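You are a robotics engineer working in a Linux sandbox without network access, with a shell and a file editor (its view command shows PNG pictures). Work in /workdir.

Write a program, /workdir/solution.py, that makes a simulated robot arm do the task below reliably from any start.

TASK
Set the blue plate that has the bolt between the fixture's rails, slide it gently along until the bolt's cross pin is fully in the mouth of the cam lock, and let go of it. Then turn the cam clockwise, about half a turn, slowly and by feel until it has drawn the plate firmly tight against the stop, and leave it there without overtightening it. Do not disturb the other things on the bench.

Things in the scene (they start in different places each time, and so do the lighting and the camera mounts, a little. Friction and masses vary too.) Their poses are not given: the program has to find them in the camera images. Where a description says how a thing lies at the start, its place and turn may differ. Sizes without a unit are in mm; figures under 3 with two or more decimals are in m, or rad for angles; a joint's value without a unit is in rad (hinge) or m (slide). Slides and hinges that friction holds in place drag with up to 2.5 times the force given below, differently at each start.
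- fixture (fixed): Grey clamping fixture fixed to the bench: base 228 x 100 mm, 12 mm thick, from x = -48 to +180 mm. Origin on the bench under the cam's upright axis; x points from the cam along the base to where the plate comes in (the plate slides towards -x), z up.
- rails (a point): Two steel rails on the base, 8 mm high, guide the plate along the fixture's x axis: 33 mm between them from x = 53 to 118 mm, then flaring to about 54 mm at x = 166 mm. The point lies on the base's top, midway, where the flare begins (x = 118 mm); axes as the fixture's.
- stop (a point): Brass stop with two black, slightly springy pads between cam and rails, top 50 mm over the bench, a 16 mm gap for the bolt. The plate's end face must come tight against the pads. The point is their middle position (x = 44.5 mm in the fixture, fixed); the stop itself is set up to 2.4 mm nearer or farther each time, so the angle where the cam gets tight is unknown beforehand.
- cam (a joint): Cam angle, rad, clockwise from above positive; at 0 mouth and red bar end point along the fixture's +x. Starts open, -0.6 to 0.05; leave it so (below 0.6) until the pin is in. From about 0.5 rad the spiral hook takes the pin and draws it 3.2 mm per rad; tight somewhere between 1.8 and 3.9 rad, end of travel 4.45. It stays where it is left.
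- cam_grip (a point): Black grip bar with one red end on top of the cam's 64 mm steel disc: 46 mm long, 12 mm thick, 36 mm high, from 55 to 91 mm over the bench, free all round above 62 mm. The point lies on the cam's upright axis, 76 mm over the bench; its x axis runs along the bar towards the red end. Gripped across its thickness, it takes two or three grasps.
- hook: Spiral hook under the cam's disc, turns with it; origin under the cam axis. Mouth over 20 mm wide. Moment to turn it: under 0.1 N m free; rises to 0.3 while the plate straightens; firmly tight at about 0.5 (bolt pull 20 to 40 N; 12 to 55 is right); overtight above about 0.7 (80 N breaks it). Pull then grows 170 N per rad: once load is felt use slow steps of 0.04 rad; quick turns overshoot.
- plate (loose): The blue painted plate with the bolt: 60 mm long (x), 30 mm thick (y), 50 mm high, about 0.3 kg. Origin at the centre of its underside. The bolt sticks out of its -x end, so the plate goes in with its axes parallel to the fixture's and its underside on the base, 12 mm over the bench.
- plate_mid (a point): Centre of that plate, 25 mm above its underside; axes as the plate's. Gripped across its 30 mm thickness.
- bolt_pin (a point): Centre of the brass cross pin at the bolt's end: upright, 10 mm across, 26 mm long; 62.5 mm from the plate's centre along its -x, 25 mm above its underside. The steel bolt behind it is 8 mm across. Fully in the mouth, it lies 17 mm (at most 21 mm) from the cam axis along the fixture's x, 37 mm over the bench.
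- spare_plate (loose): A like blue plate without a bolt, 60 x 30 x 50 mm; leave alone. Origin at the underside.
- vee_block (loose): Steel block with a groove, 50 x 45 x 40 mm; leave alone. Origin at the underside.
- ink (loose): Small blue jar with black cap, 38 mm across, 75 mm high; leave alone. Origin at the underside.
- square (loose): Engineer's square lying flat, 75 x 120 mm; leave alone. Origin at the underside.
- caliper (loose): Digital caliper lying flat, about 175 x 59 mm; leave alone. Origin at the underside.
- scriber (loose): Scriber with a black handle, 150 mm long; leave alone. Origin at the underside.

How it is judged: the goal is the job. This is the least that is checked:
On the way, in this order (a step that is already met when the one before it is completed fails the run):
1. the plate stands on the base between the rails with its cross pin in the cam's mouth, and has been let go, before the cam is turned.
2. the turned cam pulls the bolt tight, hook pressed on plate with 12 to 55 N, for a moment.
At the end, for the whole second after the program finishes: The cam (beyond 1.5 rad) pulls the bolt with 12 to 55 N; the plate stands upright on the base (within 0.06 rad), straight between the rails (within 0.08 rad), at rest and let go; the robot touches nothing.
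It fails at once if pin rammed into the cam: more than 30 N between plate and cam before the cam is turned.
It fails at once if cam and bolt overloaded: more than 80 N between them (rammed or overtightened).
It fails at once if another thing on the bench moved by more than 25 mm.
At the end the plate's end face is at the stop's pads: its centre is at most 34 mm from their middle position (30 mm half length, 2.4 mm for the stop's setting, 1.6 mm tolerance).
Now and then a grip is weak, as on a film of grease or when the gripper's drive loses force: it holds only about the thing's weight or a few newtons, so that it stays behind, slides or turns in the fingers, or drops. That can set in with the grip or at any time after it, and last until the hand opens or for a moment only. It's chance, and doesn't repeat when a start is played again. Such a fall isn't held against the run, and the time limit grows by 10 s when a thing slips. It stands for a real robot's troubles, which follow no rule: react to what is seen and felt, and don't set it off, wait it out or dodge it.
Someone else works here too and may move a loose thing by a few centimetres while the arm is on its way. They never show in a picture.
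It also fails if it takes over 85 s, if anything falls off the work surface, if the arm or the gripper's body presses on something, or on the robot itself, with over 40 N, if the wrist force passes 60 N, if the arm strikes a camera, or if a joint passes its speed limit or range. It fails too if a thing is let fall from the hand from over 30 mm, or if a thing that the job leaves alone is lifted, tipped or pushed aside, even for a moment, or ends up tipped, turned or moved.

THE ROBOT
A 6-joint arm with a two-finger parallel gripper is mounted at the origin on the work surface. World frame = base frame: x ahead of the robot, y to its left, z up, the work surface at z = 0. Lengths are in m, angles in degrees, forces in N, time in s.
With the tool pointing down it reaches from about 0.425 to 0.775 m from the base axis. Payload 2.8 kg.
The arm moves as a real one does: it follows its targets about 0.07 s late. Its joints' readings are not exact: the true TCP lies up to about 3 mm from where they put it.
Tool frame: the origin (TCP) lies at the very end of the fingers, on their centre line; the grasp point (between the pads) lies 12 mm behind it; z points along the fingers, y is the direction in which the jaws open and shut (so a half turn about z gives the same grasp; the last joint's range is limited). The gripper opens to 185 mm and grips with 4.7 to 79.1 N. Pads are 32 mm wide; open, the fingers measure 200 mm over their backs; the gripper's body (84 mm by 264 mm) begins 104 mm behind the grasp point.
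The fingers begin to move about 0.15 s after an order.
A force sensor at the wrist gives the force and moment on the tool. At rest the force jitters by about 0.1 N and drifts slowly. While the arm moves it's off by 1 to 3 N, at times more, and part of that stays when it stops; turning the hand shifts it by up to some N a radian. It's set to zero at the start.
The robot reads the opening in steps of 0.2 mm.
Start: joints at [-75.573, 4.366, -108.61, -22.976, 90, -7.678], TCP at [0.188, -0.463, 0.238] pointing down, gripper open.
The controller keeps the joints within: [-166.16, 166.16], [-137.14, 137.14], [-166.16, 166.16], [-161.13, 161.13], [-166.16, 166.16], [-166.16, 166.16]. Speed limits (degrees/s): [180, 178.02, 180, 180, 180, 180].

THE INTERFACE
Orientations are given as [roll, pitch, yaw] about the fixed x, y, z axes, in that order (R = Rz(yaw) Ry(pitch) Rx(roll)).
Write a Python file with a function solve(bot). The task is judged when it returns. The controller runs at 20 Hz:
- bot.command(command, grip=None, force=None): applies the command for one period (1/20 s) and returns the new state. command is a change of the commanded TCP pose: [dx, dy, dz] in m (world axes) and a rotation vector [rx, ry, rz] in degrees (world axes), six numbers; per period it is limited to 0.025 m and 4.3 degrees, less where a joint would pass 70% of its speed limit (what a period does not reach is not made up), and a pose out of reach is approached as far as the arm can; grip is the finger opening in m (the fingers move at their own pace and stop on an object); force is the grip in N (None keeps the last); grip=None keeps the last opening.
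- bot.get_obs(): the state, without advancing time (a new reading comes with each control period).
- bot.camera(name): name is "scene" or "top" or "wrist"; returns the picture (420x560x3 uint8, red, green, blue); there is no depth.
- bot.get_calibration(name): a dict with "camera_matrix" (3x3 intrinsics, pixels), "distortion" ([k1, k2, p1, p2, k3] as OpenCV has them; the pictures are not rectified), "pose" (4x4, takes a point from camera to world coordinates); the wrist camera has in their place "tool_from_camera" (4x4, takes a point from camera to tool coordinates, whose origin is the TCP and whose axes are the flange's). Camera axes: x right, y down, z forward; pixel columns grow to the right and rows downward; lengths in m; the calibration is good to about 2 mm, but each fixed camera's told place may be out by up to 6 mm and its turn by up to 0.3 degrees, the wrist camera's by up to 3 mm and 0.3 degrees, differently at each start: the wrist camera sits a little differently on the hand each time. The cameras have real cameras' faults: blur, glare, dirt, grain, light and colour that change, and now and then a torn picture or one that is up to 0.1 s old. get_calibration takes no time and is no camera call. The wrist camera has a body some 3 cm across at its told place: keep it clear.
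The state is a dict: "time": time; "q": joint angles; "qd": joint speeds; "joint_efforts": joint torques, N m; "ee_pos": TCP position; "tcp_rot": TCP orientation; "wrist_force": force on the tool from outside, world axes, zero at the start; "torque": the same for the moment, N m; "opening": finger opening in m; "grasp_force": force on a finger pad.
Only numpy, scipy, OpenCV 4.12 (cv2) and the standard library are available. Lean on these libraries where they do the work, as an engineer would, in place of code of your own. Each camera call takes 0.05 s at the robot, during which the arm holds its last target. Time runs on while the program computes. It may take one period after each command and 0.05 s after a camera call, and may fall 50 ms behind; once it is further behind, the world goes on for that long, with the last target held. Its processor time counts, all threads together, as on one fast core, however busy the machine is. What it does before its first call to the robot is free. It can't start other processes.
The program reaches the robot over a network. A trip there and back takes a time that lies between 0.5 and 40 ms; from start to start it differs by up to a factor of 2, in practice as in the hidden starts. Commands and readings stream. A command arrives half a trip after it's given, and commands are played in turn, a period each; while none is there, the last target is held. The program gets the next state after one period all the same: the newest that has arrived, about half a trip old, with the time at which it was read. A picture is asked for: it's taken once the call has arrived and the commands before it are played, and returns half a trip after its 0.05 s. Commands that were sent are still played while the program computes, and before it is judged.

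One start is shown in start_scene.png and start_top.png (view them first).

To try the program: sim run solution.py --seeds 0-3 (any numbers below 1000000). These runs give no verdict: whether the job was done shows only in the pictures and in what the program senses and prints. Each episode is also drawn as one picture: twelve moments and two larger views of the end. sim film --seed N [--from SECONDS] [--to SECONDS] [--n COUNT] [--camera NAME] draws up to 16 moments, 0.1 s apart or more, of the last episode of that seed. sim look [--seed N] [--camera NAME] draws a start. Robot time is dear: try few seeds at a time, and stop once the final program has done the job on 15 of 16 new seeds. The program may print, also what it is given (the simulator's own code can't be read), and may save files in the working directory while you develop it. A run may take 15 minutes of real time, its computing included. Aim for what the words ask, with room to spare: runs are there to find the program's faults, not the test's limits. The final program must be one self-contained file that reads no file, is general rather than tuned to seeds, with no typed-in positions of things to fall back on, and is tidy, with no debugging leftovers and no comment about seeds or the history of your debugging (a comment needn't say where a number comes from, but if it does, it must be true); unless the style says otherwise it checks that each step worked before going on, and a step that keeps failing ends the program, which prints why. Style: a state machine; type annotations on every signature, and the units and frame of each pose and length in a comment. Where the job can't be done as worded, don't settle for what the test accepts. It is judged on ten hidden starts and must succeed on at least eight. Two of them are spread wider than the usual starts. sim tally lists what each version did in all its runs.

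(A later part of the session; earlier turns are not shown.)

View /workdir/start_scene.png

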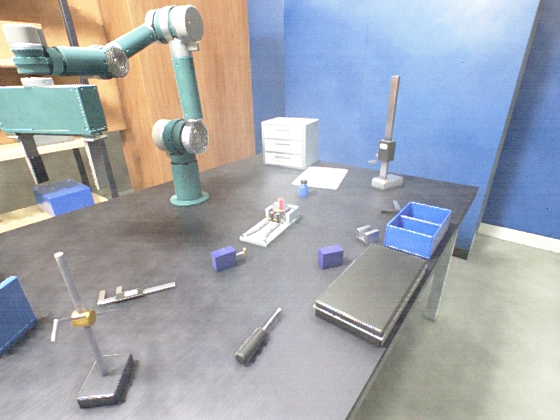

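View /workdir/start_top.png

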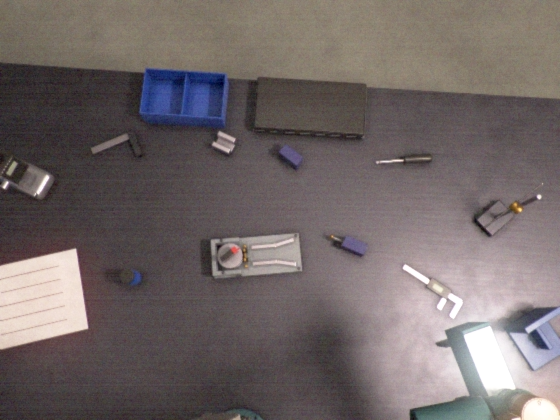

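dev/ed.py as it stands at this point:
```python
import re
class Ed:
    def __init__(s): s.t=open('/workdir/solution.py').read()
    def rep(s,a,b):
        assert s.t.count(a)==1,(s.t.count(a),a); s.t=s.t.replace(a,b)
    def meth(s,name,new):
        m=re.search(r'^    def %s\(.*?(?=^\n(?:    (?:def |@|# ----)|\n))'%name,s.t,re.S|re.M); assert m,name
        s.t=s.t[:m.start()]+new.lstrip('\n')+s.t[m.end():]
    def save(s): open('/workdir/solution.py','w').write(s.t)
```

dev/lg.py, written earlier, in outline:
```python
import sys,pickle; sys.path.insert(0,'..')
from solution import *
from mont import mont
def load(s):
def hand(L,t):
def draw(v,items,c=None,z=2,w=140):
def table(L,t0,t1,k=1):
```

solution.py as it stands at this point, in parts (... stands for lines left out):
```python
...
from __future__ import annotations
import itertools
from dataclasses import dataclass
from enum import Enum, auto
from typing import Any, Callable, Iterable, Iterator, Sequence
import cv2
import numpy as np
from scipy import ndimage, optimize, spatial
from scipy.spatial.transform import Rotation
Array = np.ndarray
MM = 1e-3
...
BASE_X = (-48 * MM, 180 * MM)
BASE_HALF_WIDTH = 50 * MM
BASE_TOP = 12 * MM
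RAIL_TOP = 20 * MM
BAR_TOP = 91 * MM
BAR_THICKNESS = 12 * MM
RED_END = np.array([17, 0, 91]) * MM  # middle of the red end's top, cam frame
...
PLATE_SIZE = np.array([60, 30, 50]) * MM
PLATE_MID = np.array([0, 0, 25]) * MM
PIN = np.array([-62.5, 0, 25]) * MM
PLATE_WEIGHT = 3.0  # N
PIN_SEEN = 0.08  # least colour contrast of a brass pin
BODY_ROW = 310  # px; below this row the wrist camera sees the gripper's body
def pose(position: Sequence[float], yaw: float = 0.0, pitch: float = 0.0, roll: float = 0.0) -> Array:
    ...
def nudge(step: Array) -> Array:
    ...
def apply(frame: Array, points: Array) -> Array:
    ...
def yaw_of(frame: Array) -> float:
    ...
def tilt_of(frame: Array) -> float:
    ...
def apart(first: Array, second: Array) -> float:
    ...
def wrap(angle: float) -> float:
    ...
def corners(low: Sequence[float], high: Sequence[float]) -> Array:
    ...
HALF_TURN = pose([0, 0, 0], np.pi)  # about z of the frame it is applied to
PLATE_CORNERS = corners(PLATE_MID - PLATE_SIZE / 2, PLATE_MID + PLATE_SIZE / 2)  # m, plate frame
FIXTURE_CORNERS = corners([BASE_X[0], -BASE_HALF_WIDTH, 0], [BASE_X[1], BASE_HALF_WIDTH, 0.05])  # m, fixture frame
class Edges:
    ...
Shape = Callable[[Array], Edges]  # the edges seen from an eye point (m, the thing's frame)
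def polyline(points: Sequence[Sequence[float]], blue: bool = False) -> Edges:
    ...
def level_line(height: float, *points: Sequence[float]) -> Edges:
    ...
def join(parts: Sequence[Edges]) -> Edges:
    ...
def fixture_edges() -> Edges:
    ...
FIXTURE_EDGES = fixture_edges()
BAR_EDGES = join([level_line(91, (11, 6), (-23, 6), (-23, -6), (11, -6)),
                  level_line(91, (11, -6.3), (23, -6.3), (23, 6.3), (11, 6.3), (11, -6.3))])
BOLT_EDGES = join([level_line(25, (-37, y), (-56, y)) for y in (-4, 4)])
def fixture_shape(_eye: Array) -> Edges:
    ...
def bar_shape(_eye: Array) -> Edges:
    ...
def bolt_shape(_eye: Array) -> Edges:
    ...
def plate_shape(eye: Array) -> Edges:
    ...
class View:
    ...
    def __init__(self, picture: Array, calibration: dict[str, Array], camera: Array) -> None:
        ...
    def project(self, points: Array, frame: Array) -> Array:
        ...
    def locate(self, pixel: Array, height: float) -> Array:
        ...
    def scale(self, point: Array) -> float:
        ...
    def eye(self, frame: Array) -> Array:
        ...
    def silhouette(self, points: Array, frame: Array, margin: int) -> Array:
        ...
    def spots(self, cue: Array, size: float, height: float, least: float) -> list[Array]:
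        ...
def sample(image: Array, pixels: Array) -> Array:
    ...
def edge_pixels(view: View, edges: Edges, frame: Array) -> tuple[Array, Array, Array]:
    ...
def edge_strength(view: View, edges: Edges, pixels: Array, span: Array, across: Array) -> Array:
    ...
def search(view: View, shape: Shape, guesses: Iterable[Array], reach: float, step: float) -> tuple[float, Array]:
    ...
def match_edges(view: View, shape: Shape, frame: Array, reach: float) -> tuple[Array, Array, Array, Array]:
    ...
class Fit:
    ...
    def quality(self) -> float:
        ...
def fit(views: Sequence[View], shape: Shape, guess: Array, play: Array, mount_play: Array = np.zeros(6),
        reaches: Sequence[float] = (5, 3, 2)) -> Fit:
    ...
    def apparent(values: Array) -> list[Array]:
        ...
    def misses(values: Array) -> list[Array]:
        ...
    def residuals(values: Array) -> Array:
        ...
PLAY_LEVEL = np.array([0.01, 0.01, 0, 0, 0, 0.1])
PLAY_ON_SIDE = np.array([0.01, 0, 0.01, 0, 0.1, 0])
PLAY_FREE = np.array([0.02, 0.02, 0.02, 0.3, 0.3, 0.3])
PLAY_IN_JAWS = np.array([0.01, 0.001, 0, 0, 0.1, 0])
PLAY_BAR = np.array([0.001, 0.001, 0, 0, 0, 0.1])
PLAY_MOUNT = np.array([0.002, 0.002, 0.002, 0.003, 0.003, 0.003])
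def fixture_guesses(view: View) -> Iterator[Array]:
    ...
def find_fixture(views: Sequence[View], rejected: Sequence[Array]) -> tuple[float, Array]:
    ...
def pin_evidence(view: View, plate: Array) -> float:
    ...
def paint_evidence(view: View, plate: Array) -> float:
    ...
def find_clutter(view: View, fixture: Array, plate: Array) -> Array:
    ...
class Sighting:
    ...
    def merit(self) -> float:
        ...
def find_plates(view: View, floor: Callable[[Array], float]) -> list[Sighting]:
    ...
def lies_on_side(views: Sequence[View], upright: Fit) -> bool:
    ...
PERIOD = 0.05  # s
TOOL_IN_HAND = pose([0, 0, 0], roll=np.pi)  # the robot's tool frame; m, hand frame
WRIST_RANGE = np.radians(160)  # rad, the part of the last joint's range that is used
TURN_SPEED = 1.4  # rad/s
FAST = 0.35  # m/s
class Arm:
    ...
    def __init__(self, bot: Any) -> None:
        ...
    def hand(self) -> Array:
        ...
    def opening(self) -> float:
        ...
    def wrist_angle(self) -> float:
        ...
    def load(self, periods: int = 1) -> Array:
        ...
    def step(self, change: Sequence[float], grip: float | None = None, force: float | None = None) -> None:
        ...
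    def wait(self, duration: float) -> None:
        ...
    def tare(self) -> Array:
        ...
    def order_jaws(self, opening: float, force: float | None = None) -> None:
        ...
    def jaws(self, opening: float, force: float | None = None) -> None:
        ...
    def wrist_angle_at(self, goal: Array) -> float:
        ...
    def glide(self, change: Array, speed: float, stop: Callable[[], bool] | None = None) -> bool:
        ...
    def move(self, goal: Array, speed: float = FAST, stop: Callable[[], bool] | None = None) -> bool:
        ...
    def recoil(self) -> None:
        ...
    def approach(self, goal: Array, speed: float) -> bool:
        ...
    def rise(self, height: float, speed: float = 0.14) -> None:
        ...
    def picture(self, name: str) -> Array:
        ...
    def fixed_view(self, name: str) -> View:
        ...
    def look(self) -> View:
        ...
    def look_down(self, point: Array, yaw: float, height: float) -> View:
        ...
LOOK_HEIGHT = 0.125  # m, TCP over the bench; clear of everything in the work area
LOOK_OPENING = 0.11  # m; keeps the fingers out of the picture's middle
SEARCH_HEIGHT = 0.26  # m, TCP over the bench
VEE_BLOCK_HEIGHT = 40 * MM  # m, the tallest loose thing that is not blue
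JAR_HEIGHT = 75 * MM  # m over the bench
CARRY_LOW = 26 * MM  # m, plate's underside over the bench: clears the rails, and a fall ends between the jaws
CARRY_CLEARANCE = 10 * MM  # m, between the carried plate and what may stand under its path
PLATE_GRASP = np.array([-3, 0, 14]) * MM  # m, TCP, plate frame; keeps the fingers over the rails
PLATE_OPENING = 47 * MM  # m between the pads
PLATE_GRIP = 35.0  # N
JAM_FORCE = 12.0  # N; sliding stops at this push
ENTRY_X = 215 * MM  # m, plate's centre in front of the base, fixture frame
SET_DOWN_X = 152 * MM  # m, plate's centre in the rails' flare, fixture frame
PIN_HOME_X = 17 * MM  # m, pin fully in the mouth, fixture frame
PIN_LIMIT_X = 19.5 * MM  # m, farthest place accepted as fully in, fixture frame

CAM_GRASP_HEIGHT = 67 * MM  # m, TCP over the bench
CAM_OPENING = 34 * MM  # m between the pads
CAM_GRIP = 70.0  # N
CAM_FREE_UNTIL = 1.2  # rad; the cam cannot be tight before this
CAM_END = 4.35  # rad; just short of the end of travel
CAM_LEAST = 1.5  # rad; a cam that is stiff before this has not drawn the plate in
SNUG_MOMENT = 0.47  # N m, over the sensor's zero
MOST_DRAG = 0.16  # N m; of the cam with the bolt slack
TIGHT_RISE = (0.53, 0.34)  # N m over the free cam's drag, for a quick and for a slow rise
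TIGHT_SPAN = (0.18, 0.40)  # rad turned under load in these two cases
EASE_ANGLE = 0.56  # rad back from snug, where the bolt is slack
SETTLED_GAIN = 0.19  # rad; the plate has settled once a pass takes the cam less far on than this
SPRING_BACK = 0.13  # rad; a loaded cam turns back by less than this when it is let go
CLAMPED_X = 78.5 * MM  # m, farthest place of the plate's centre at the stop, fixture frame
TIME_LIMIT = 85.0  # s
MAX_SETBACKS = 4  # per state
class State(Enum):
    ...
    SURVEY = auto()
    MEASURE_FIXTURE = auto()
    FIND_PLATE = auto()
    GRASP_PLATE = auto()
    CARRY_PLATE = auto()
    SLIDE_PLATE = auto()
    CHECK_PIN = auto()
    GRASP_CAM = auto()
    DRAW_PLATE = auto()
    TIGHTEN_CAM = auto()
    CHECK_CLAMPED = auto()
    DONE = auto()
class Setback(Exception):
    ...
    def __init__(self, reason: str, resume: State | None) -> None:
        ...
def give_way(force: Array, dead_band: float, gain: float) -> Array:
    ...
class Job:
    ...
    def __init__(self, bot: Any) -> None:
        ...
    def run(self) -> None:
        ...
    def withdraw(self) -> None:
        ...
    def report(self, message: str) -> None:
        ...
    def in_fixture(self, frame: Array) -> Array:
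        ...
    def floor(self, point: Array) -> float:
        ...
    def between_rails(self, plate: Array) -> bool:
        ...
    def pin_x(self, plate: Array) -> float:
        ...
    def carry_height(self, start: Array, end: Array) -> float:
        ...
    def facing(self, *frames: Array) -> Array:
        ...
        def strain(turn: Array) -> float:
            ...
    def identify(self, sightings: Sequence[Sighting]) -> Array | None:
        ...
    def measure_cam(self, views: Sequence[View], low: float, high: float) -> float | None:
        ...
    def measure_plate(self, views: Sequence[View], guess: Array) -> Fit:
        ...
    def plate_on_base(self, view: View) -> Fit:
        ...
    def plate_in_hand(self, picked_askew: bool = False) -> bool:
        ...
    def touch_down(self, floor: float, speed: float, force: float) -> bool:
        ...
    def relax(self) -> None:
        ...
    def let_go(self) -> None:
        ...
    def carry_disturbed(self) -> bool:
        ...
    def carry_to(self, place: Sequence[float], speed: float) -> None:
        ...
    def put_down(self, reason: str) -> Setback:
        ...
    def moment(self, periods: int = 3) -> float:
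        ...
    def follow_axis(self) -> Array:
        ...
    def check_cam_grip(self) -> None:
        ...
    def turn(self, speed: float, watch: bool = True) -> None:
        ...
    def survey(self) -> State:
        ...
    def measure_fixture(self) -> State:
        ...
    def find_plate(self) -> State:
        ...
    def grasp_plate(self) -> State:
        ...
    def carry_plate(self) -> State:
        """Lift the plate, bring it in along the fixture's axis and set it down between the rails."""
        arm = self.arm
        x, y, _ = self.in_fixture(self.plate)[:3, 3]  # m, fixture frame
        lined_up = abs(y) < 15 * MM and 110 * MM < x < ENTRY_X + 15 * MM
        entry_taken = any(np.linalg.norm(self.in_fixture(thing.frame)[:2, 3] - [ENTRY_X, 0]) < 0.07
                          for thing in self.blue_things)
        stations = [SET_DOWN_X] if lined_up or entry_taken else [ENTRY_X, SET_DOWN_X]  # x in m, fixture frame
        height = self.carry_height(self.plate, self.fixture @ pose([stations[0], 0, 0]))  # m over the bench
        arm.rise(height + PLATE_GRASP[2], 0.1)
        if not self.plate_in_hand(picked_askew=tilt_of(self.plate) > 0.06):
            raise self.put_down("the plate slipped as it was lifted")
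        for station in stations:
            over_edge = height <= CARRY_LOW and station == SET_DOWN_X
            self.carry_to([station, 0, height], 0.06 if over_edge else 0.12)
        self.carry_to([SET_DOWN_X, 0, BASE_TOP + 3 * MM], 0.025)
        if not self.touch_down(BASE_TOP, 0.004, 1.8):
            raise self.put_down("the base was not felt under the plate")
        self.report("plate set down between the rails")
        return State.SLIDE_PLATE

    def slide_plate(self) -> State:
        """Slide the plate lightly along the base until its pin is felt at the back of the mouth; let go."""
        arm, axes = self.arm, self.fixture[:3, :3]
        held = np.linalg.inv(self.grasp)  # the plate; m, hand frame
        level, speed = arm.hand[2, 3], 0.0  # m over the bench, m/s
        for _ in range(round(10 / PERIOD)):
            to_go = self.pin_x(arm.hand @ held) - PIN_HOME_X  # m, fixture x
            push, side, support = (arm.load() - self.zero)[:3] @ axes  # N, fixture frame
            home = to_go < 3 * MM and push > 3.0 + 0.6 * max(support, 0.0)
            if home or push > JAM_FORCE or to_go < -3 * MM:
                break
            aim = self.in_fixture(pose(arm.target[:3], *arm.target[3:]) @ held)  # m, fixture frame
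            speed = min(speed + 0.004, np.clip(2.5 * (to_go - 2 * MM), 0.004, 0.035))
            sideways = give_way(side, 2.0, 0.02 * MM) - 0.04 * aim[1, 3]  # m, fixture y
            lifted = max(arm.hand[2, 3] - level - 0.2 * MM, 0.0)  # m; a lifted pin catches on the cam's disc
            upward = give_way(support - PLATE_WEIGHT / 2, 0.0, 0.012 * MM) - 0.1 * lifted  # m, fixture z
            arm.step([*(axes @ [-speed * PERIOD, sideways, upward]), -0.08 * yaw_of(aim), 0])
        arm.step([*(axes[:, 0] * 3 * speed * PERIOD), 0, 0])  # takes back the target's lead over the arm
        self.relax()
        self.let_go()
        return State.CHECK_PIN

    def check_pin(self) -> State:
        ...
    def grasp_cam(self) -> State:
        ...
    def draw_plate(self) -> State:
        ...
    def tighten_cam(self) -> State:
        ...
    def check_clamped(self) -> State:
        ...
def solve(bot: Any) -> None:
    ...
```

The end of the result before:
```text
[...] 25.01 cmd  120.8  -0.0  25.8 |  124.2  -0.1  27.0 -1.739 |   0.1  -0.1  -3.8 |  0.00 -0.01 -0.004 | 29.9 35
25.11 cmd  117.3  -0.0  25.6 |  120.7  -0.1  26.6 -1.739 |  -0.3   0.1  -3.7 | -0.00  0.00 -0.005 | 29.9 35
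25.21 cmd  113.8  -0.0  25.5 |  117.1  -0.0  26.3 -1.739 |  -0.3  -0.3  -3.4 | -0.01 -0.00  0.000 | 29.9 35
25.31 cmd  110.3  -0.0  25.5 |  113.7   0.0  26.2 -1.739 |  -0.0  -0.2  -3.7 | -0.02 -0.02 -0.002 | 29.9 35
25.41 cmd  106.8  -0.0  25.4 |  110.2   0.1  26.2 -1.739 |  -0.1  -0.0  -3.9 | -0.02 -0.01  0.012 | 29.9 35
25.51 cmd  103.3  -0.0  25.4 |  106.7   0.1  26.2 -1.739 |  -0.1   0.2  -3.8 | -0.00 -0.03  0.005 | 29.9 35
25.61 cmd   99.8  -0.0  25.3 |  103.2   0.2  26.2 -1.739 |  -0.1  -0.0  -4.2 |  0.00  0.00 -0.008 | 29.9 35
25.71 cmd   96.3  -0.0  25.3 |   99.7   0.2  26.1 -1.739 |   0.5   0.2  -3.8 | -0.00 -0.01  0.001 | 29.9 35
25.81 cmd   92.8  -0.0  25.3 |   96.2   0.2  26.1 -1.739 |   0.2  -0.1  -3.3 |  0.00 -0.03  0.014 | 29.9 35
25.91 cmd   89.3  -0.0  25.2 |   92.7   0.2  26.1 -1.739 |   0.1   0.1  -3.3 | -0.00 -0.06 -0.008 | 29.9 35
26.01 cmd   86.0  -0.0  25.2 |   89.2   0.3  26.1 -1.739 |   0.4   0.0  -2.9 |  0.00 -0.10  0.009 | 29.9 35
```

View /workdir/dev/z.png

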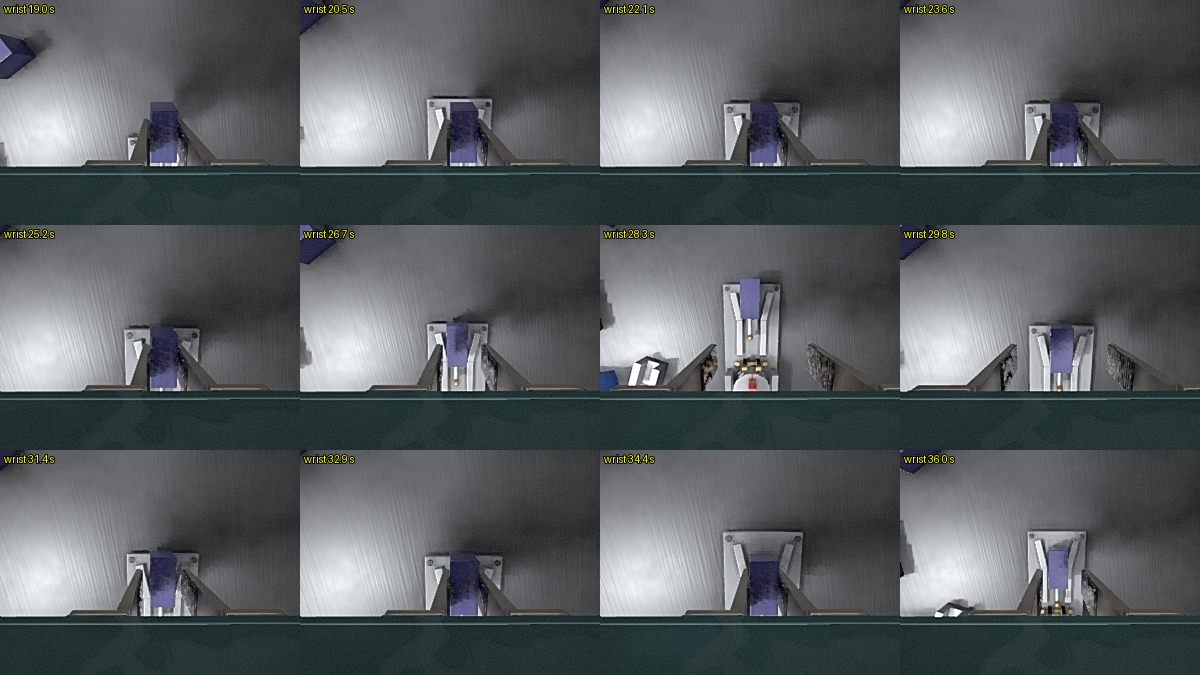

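```bash
cd /workdir/dev; python3 - <<'E'
from ed import *
e=Ed()
e.rep('''            if home or push > JAM_FORCE or to_go < -3 * MM:
''','''            near_cam = to_go < 25 * MM
            jammed = max(push, -2 * support) > (JAM_FORCE if near_cam else 2 * JAM_FORCE)
            if home or jammed or to_go < -3 * MM:
''')
e.rep("0.004, 0.035))","0.004, 0.016 if near_cam else 0.03))")
e.rep("# N; sliding stops at this push","# N; near the cam, sliding stops at this push")
e.rep("BASE_TOP + 3 * MM], 0.025","BASE_TOP + 6 * MM], 0.025")
e.rep("self.touch_down(BASE_TOP, 0.004","self.touch_down(BASE_TOP, 0.005")
e.save()
E
cd ..; sim run solution.py --seeds 300-307 | tee dev/f2.txt | grep -v printed
```

```text
seed 300: ran (59.41 s, 1.47 s of it while the program computed)
  peaks (forces smoothed over 0.04 s; joint_speed as a share of its limit): {'wrist_N': 21.79, 'joint_speed': 0.46}; upsets: ['plate was moved 15 mm at 2.5 s']
      8.4 s  fixture measured, cam open at -0.28 rad
     15.8 s  plate gripped
     25.3 s  plate set down between the rails
     32.7 s  plate let go with its pin 16.8 mm from the cam's axis
     39.0 s  cam gripped
     45.6 s  cam stiff at 2.79 rad
     48.0 s  cam stiff at 2.90 rad
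     54.9 s  tight at 2.98 rad with 0.53 N m
     57.9 s  plate clamped, cam left at 2.90 rad
     57.9 s  done
seed 301: ran (61.53 s, 1.85 s of it while the program computed)
  peaks (forces smoothed over 0.04 s; joint_speed as a share of its limit): {'wrist_N': 21.94, 'joint_speed': 0.48}; upsets: ['plate was moved 23 mm at 10.3 s']
      8.6 s  fixture measured, cam open at -0.60 rad
     15.9 s  plate gripped
     24.2 s  plate set down between the rails
     31.6 s  plate let go with its pin 15.9 mm from the cam's axis
     38.1 s  cam gripped
     44.3 s  cam stiff at 2.13 rad
     47.9 s  cam stiff at 2.50 rad
     50.5 s  cam stiff at 2.67 rad
     56.6 s  tight at 2.78 rad with 0.57 N m
     60.0 s  plate clamped, cam left at 2.66 rad
     60.0 s  done
seed 302: ran (66.65 s, 2.05 s of it while the program computed)
  peaks (forces smoothed over 0.04 s; joint_speed as a share of its limit): {'wrist_N': 26.46, 'joint_speed': 0.45}; upsets: ['plate was moved 35 mm at 3.2 s']
      9.3 s  fixture measured, cam open at -0.05 rad
     16.2 s  plate gripped
     18.3 s  CARRY_PLATE: the plate slipped as it was lifted
     23.8 s  plate gripped
     33.4 s  plate set down between the rails
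     40.8 s  plate let go with its pin 16.0 mm from the cam's axis
     46.9 s  cam gripped
     50.6 s  cam stiff at 1.75 rad
     53.3 s  cam stiff at 1.94 rad
     55.8 s  cam stiff at 2.08 rad
     61.9 s  tight at 2.18 rad with 0.61 N m
     65.1 s  plate clamped, cam left at 2.10 rad
     65.1 s  done
seed 303: ran (63.81 s, 1.18 s of it while the program computed)
  peaks (forces smoothed over 0.04 s; joint_speed as a share of its limit): {'wrist_N': 22.73, 'joint_speed': 0.47}
      7.8 s  fixture measured, cam open at -0.47 rad
     14.5 s  plate gripped
     22.1 s  plate set down between the rails
     29.7 s  plate let go with its pin 16.6 mm from the cam's axis
     36.1 s  cam gripped
     42.1 s  cam stiff at 2.13 rad
     47.4 s  cam stiff at 2.73 rad
     50.3 s  cam stiff at 2.94 rad
     52.8 s  cam stiff at 3.06 rad
     59.3 s  tight at 3.20 rad with 0.65 N m
     62.3 s  plate clamped, cam left at 3.09 rad
     62.3 s  done
seed 304: ran (60.99 s, 4.25 s of it while the program computed)
  peaks (forces smoothed over 0.04 s; joint_speed as a share of its limit): {'wrist_N': 26.16, 'joint_speed': 0.47}
     11.1 s  fixture measured, cam open at -0.37 rad
     17.7 s  plate gripped
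     24.9 s  plate set down between the rails
     32.4 s  plate let go with its pin 17.7 mm from the cam's axis
     38.8 s  cam gripped
     47.4 s  cam stiff at 3.53 rad
     49.9 s  cam stiff at 3.66 rad
     56.4 s  tight at 3.71 rad with 0.55 N m
     59.5 s  plate clamped, cam left at 3.58 rad
     59.5 s  done
seed 305: ran (56.57 s, 1.33 s of it while the program computed)
  peaks (forces smoothed over 0.04 s; joint_speed as a share of its limit): {'wrist_N': 17.53, 'joint_speed': 0.46}; upsets: ['plate was moved 32 mm at 2.2 s']
      8.3 s  fixture measured, cam open at -0.54 rad
     14.9 s  plate gripped
     23.3 s  plate set down between the rails
     30.7 s  plate let go with its pin 16.7 mm from the cam's axis
     37.2 s  cam gripped
     43.5 s  cam stiff at 2.51 rad
     46.0 s  cam stiff at 2.62 rad
     52.0 s  tight at 2.62 rad with 0.50 N m
     55.1 s  plate clamped, cam left at 2.54 rad
     55.1 s  done
seed 306: ran (57.38 s, 1.35 s of it while the program computed)
  peaks (forces smoothed over 0.04 s; joint_speed as a share of its limit): {'wrist_N': 20.03, 'joint_speed': 0.47}; upsets: ['plate was moved 31 mm at 2.4 s']
      8.5 s  fixture measured, cam open at -0.59 rad
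     15.3 s  plate gripped
     23.1 s  plate set down between the rails
     30.5 s  plate let go with its pin 16.9 mm from the cam's axis
     37.0 s  cam gripped
     43.9 s  cam stiff at 2.74 rad
     46.3 s  cam stiff at 2.87 rad
     52.9 s  tight at 2.92 rad with 0.53 N m
     55.8 s  plate clamped, cam left at 2.81 rad
     55.8 s  done
seed 307: ran (58.36 s, 1.71 s of it while the program computed)
  peaks (forces smoothed over 0.04 s; joint_speed as a share of its limit): {'wrist_N': 20.42, 'joint_speed': 0.48}
      8.3 s  fixture measured, cam open at -0.44 rad
     15.2 s  plate gripped
     22.5 s  plate set down between the rails
     29.9 s  plate let go with its pin 16.8 mm from the cam's axis
     36.3 s  cam gripped
     45.0 s  cam stiff at 3.49 rad
     47.5 s  cam stiff at 3.63 rad
     53.8 s  tight at 3.70 rad with 0.53 N m
     56.9 s  plate clamped, cam left at 3.57 rad
     56.9 s  done
seed 300 drawn, picture: /workdir/pics/film_56_300.png
seed 301 drawn, picture: /workdir/pics/film_56_301.png
seed 302 drawn, picture: /workdir/pics/film_56_302.png
seed 303 drawn, picture: /workdir/pics/film_56_303.png
seed 304 drawn, picture: /workdir/pics/film_56_304.png
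seed 305 drawn, picture: /workdir/pics/film_56_305.png
seed 306 drawn, picture: /workdir/pics/film_56_306.png
seed 307 drawn, picture: /workdir/pics/film_56_307.png
8 run
```

```bash
cd /workdir; sim run solution.py --seeds 308-315 | tee dev/f3.txt | grep -v -e printed -e drawn; sim tally | tail -4; python3 - <<'E'
import re,cv2,numpy as np
F=re.findall(r'/workdir/pics/\S+png',open('dev/f2.txt').read()+open('dev/f3.txt').read())
I=[]
for f in F:
    im=cv2.imread(f)[-450:]; t=np.hstack([im[0:330,130:470],im[70:400,110:480]]); t=cv2.resize(t,None,fx=.68,fy=.68,interpolation=cv2.INTER_AREA); cv2.putText(t,f[-7:-4],(3,18),0,.6,(0,255,255),2); I.append(t)
cv2.imwrite('dev/m.png',np.vstack([np.hstack(I[i:i+4]) for i in range(0,16,4)]))
E
```

View /workdir/dev/m.png

```text
seed 308: ran (56.98 s, 2.58 s of it while the program computed)
  peaks (forces smoothed over 0.04 s; joint_speed as a share of its limit): {'wrist_N': 22.43, 'joint_speed': 0.48}; upsets: ['plate was moved 21 mm at 4.2 s']
      9.5 s  fixture measured, cam open at -0.09 rad
     15.9 s  plate gripped
     23.3 s  plate set down between the rails
     30.8 s  plate let go with its pin 15.9 mm from the cam's axis
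     37.0 s  cam gripped
     43.7 s  cam stiff at 2.93 rad
     46.1 s  cam stiff at 3.05 rad
     52.7 s  tight at 3.10 rad with 0.53 N m
     55.5 s  plate clamped, cam left at 3.01 rad
     55.5 s  done
seed 309: ran (56.6 s, 1.7 s of it while the program computed)
  peaks (forces smoothed over 0.04 s; joint_speed as a share of its limit): {'wrist_N': 24.26, 'joint_speed': 0.47}
      8.6 s  fixture measured, cam open at 0.05 rad
     15.1 s  plate gripped
     22.3 s  plate set down between the rails
     29.5 s  plate let go with its pin 16.3 mm from the cam's axis
     35.6 s  cam gripped
     43.2 s  cam stiff at 3.35 rad
     45.5 s  cam stiff at 3.44 rad
     52.3 s  tight at 3.50 rad with 0.49 N m
     55.1 s  plate clamped, cam left at 3.35 rad
     55.1 s  done
seed 310: ran (58.66 s, 1.43 s of it while the program computed)
  peaks (forces smoothed over 0.04 s; joint_speed as a share of its limit): {'wrist_N': 19.25, 'joint_speed': 0.47}
      8.4 s  fixture measured, cam open at -0.35 rad
     15.2 s  plate gripped
     23.1 s  plate set down between the rails
     30.8 s  plate let go with its pin 16.4 mm from the cam's axis
     37.1 s  cam gripped
     45.8 s  cam stiff at 3.62 rad
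     48.2 s  cam stiff at 3.73 rad
     54.2 s  tight at 3.71 rad with 0.46 N m
     57.1 s  plate clamped, cam left at 3.59 rad
     57.1 s  done
seed 311: ran (68.8 s, 1.46 s of it while the program computed)
  peaks (forces smoothed over 0.04 s; joint_speed as a share of its limit): {'wrist_N': 20.93, 'joint_speed': 0.46}
      8.4 s  fixture measured, cam open at -0.48 rad
     15.3 s  plate gripped
     18.6 s  CARRY_PLATE: the plate slipped as it was lifted
     24.3 s  plate gripped
     32.5 s  plate set down between the rails
     39.9 s  plate let go with its pin 16.5 mm from the cam's axis
     46.4 s  cam gripped
     54.9 s  cam stiff at 3.43 rad
     57.5 s  cam stiff at 3.58 rad
     64.3 s  tight at 3.67 rad with 0.57 N m
     67.3 s  plate clamped, cam left at 3.55 rad
     67.3 s  done
seed 312: ran (54.01 s, 1.6 s of it while the program computed)
  peaks (forces smoothed over 0.04 s; joint_speed as a share of its limit): {'wrist_N': 23.65, 'joint_speed': 0.47}; upsets: ['plate was moved 31 mm at 9.7 s']
      8.2 s  fixture measured, cam open at 0.01 rad
     15.1 s  plate gripped
     23.1 s  plate set down between the rails
     30.5 s  plate let go with its pin 16.2 mm from the cam's axis
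     36.6 s  cam gripped
     40.4 s  cam stiff at 1.81 rad
     43.0 s  cam stiff at 1.99 rad
     49.3 s  tight at 2.12 rad with 0.64 N m
     52.5 s  plate clamped, cam left at 2.03 rad
     52.5 s  done
seed 313: ran (59.83 s, 1.4 s of it while the program computed)
  peaks (forces smoothed over 0.04 s; joint_speed as a share of its limit): {'wrist_N': 19.45, 'joint_speed': 0.47}; upsets: ['plate was moved 16 mm at 2.6 s']
      8.2 s  fixture measured, cam open at -0.60 rad
     15.0 s  plate gripped
     22.7 s  plate set down between the rails
     30.3 s  plate let go with its pin 16.5 mm from the cam's axis
     36.8 s  cam gripped
     43.5 s  cam stiff at 2.23 rad
     46.7 s  cam stiff at 2.53 rad
     49.1 s  cam stiff at 2.66 rad
     55.3 s  tight at 2.76 rad with 0.64 N m
     58.3 s  plate clamped, cam left at 2.64 rad
     58.3 s  done
seed 314: ran (37.1 s, 5.42 s of it while the program computed)
  peaks (forces smoothed over 0.04 s; joint_speed as a share of its limit): {'wrist_N': 2.02, 'joint_speed': 0.46}; upsets: ['plate was moved 18 mm at 5.6 s']
     11.3 s  MEASURE_FIXTURE: the cam is not seen to be open
     19.3 s  MEASURE_FIXTURE: the cam is not seen to be open
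     27.2 s  MEASURE_FIXTURE: the cam is not seen to be open
     34.9 s  MEASURE_FIXTURE: the cam is not seen to be open
     34.9 s  giving up
seed 315: ran (63.94 s, 1.8 s of it while the program computed)
  peaks (forces smoothed over 0.04 s; joint_speed as a share of its limit): {'wrist_N': 24.03, 'joint_speed': 0.47}
      8.7 s  fixture measured, cam open at -0.35 rad
     15.8 s  plate gripped
     24.5 s  plate set down between the rails
     32.0 s  plate let go with its pin 16.4 mm from the cam's axis
     38.3 s  cam gripped
     48.0 s  cam stiff at 2.97 rad
     51.1 s  cam stiff at 3.22 rad
     53.2 s  cam stiff at 3.31 rad
     59.1 s  tight at 3.36 rad with 0.59 N m
     62.4 s  plate clamped, cam left at 3.21 rad
     62.4 s  done
8 run
version 17, dev/run.py: 1 runs, on seeds 118; peak wrist force 28 N, highest fall 0 mm, largest shift of a thing to be left alone 0 mm
version 18, solution.py: 8 runs, on seeds 200-207; peak wrist force 34 N, highest fall 0 mm, largest shift of a thing to be left alone 0 mm
version 19, dev/run.py: 1 runs, on seeds 204; peak wrist force 9 N, highest fall 0 mm, largest shift of a thing to be left alone 0 mm
version 20, solution.py as it stands: 16 runs, on seeds 300-315; peak wrist force 26 N, highest fall 0 mm, largest shift of a thing to be left alone 0 mm
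```

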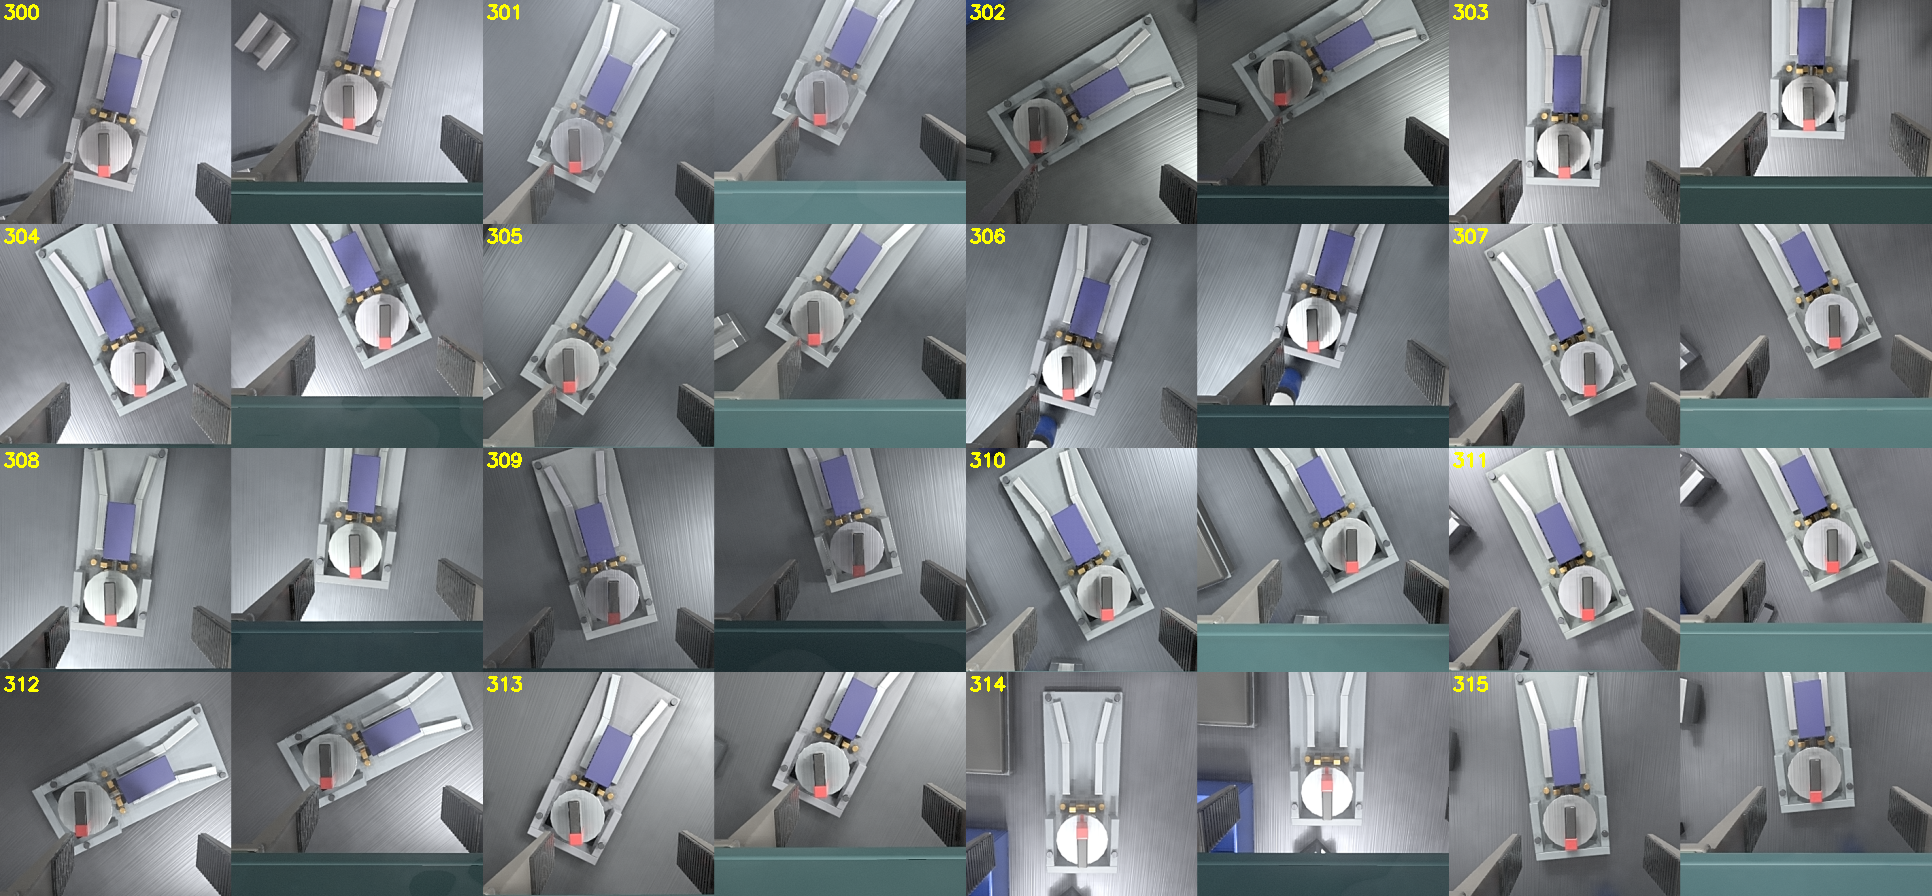

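```bash
cd /workdir; sim film --seed 314 --from 7.3 --to 11.4 --n 3 --camera wrist | tee /tmp/o; cp $(grep -o '/workdir/pics/[^ ]*png' /tmp/o | tail -1) dev/z.png; grep -n -i -e dbg -e seed -e 'open(' -e pickle solution.py; python3 - <<'E'
import ast
t=ast.parse(open('solution.py').read())
print('unannotated:',[f.name for f in ast.walk(t) if isinstance(f,ast.FunctionDef) and (f.returns is None or any(a.annotation is None and a.arg!='self' for a in f.args.args))])
E
wc -l solution.py; rm -rf __pycache__; sim tally
```

View /workdir/dev/z.png

```text
picture: /workdir/pics/part_3_314.png
unannotated: []
1131 solution.py
versions 1-8: 26 runs
version 9, dev/run.py: 1 runs, on seeds 9; peak wrist force 60 N, highest fall 33 mm, largest shift of a thing to be left alone 0 mm
version 10, dev/run.py: 1 runs, on seeds 116; peak wrist force 24 N, highest fall 33 mm, largest shift of a thing to be left alone 0 mm
version 11, dev/run.py: 1 runs, on seeds 120; peak wrist force 21 N, highest fall 0 mm, largest shift of a thing to be left alone 0 mm
version 12, dev/run.py: 1 runs, on seeds 132; peak wrist force 29 N, highest fall 0 mm, largest shift of a thing to be left alone 0 mm
version 13, dev/run.py: 2 runs, on seeds 9,103; peak wrist force 21 N, highest fall 13 mm, largest shift of a thing to be left alone 0 mm
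version 14, dev/run.py: 1 runs, on seeds 118; peak wrist force 33 N, highest fall 3 mm, largest shift of a thing to be left alone 0 mm
version 15, dev/run.py: 4 runs, on seeds 1,5,103,132; peak wrist force 32 N, highest fall 0 mm, largest shift of a thing to be left alone 0 mm
version 16, dev/run.py: 1 runs, on seeds 7; peak wrist force 27 N, highest fall 0 mm, largest shift of a thing to be left alone 0 mm
version 17, dev/run.py: 1 runs, on seeds 118; peak wrist force 28 N, highest fall 0 mm, largest shift of a thing to be left alone 0 mm
version 18, solution.py: 8 runs, on seeds 200-207; peak wrist force 34 N, highest fall 0 mm, largest shift of a thing to be left alone 0 mm
version 19, dev/run.py: 1 runs, on seeds 204; peak wrist force 9 N, highest fall 0 mm, largest shift of a thing to be left alone 0 mm
version 20, solution.py as it stands: 16 runs, on seeds 300-315; peak wrist force 26 N, highest fall 0 mm, largest shift of a thing to be left alone 0 mm
```

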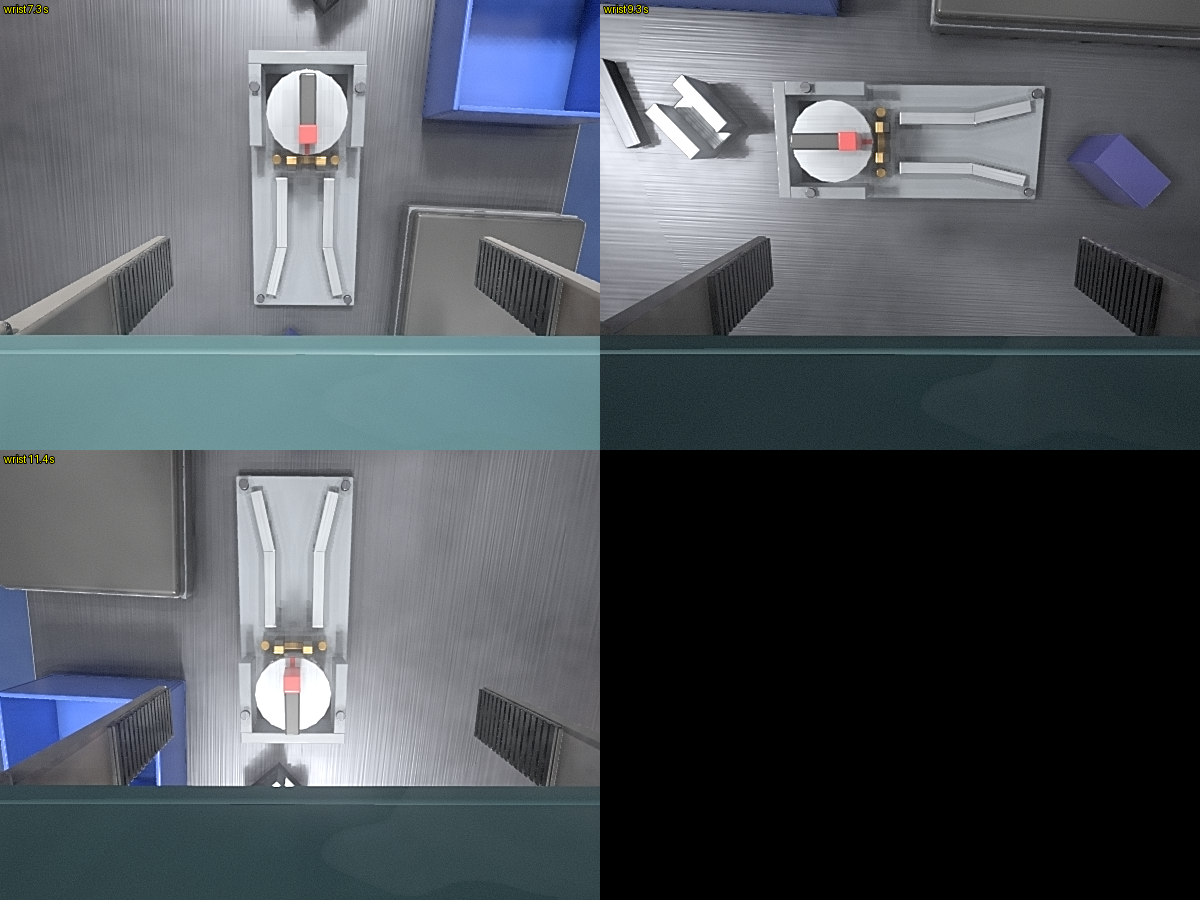

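```bash
cd /workdir/dev; cat > t6.py <<'E'
from lg import *
L=load(204); c=L['views'][2][3]; cih=TOOL_IN_HAND@c['tool_from_camera']
im=cv2.imread('z.png')[...,::-1]; P=[cv2.resize(im[y:y+450,x:x+600],(560,420),interpolation=cv2.INTER_AREA) for x,y in((0,0),(600,0),(0,450))]
F=pose([.68,.1,0],-np.pi/2); V=[]
for p,h in zip(P,(np.pi,np.pi/2,0)):
    pt=apply(F,[(55+25*np.cos(h))*MM,0,0]); H=pose([*pt[:2],.135],-np.pi/2+h)@pose([*-cih[:2,3],0]); v=View(p,c,H@cih); v.clear[310:]=0; V.append(v)
G=[F@pose([0,0,0],t) for t in np.radians(np.arange(-6,7,2))]
for v in V:
    sc,r=search(v,fixture_shape,G,24*MM,3*MM); one=fit([v],fixture_shape,r,np.array([.01,.01,.01,0,0,.1]))
    res=fit(V,fixture_shape,r,PLAY_LEVEL,PLAY_MOUNT,(8,6,4,3,2,2))
    W=[View(w.picture,c,w.camera@res.mount) for w in V]; j=Job.__new__(Job); j.fixture=res.frame
    print('%.2f'%sc,'single',(np.linalg.inv(F)@one.frame)[:3,3]*1e3,'%.2f'%one.quality,'joint',(np.linalg.inv(F)@res.frame)[:2,3]*1e3,np.array(res.shares),res.mount[:3,3]*1e3,j.measure_cam(W,-.9,.5))
E
python3 t6.py
```

```text
0.69 single [ 3.569  2.989 -6.144] 0.98 joint [2.222 5.793] [0.969 0.957 0.862] [ 2.613 -2.14  -5.308] -0.0033213482270271766
0.80 single [-1.018  4.067 -4.278] 0.97 joint [2.2   5.785] [0.964 0.967 0.865] [ 2.623 -2.111 -5.315] -0.0023599329370054822
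0.74 single [ 1.282  8.48  -4.637] 0.86 joint [2.215 5.778] [0.96  0.952 0.866] [ 2.593 -2.157 -5.315] -0.0024573662643512795
```

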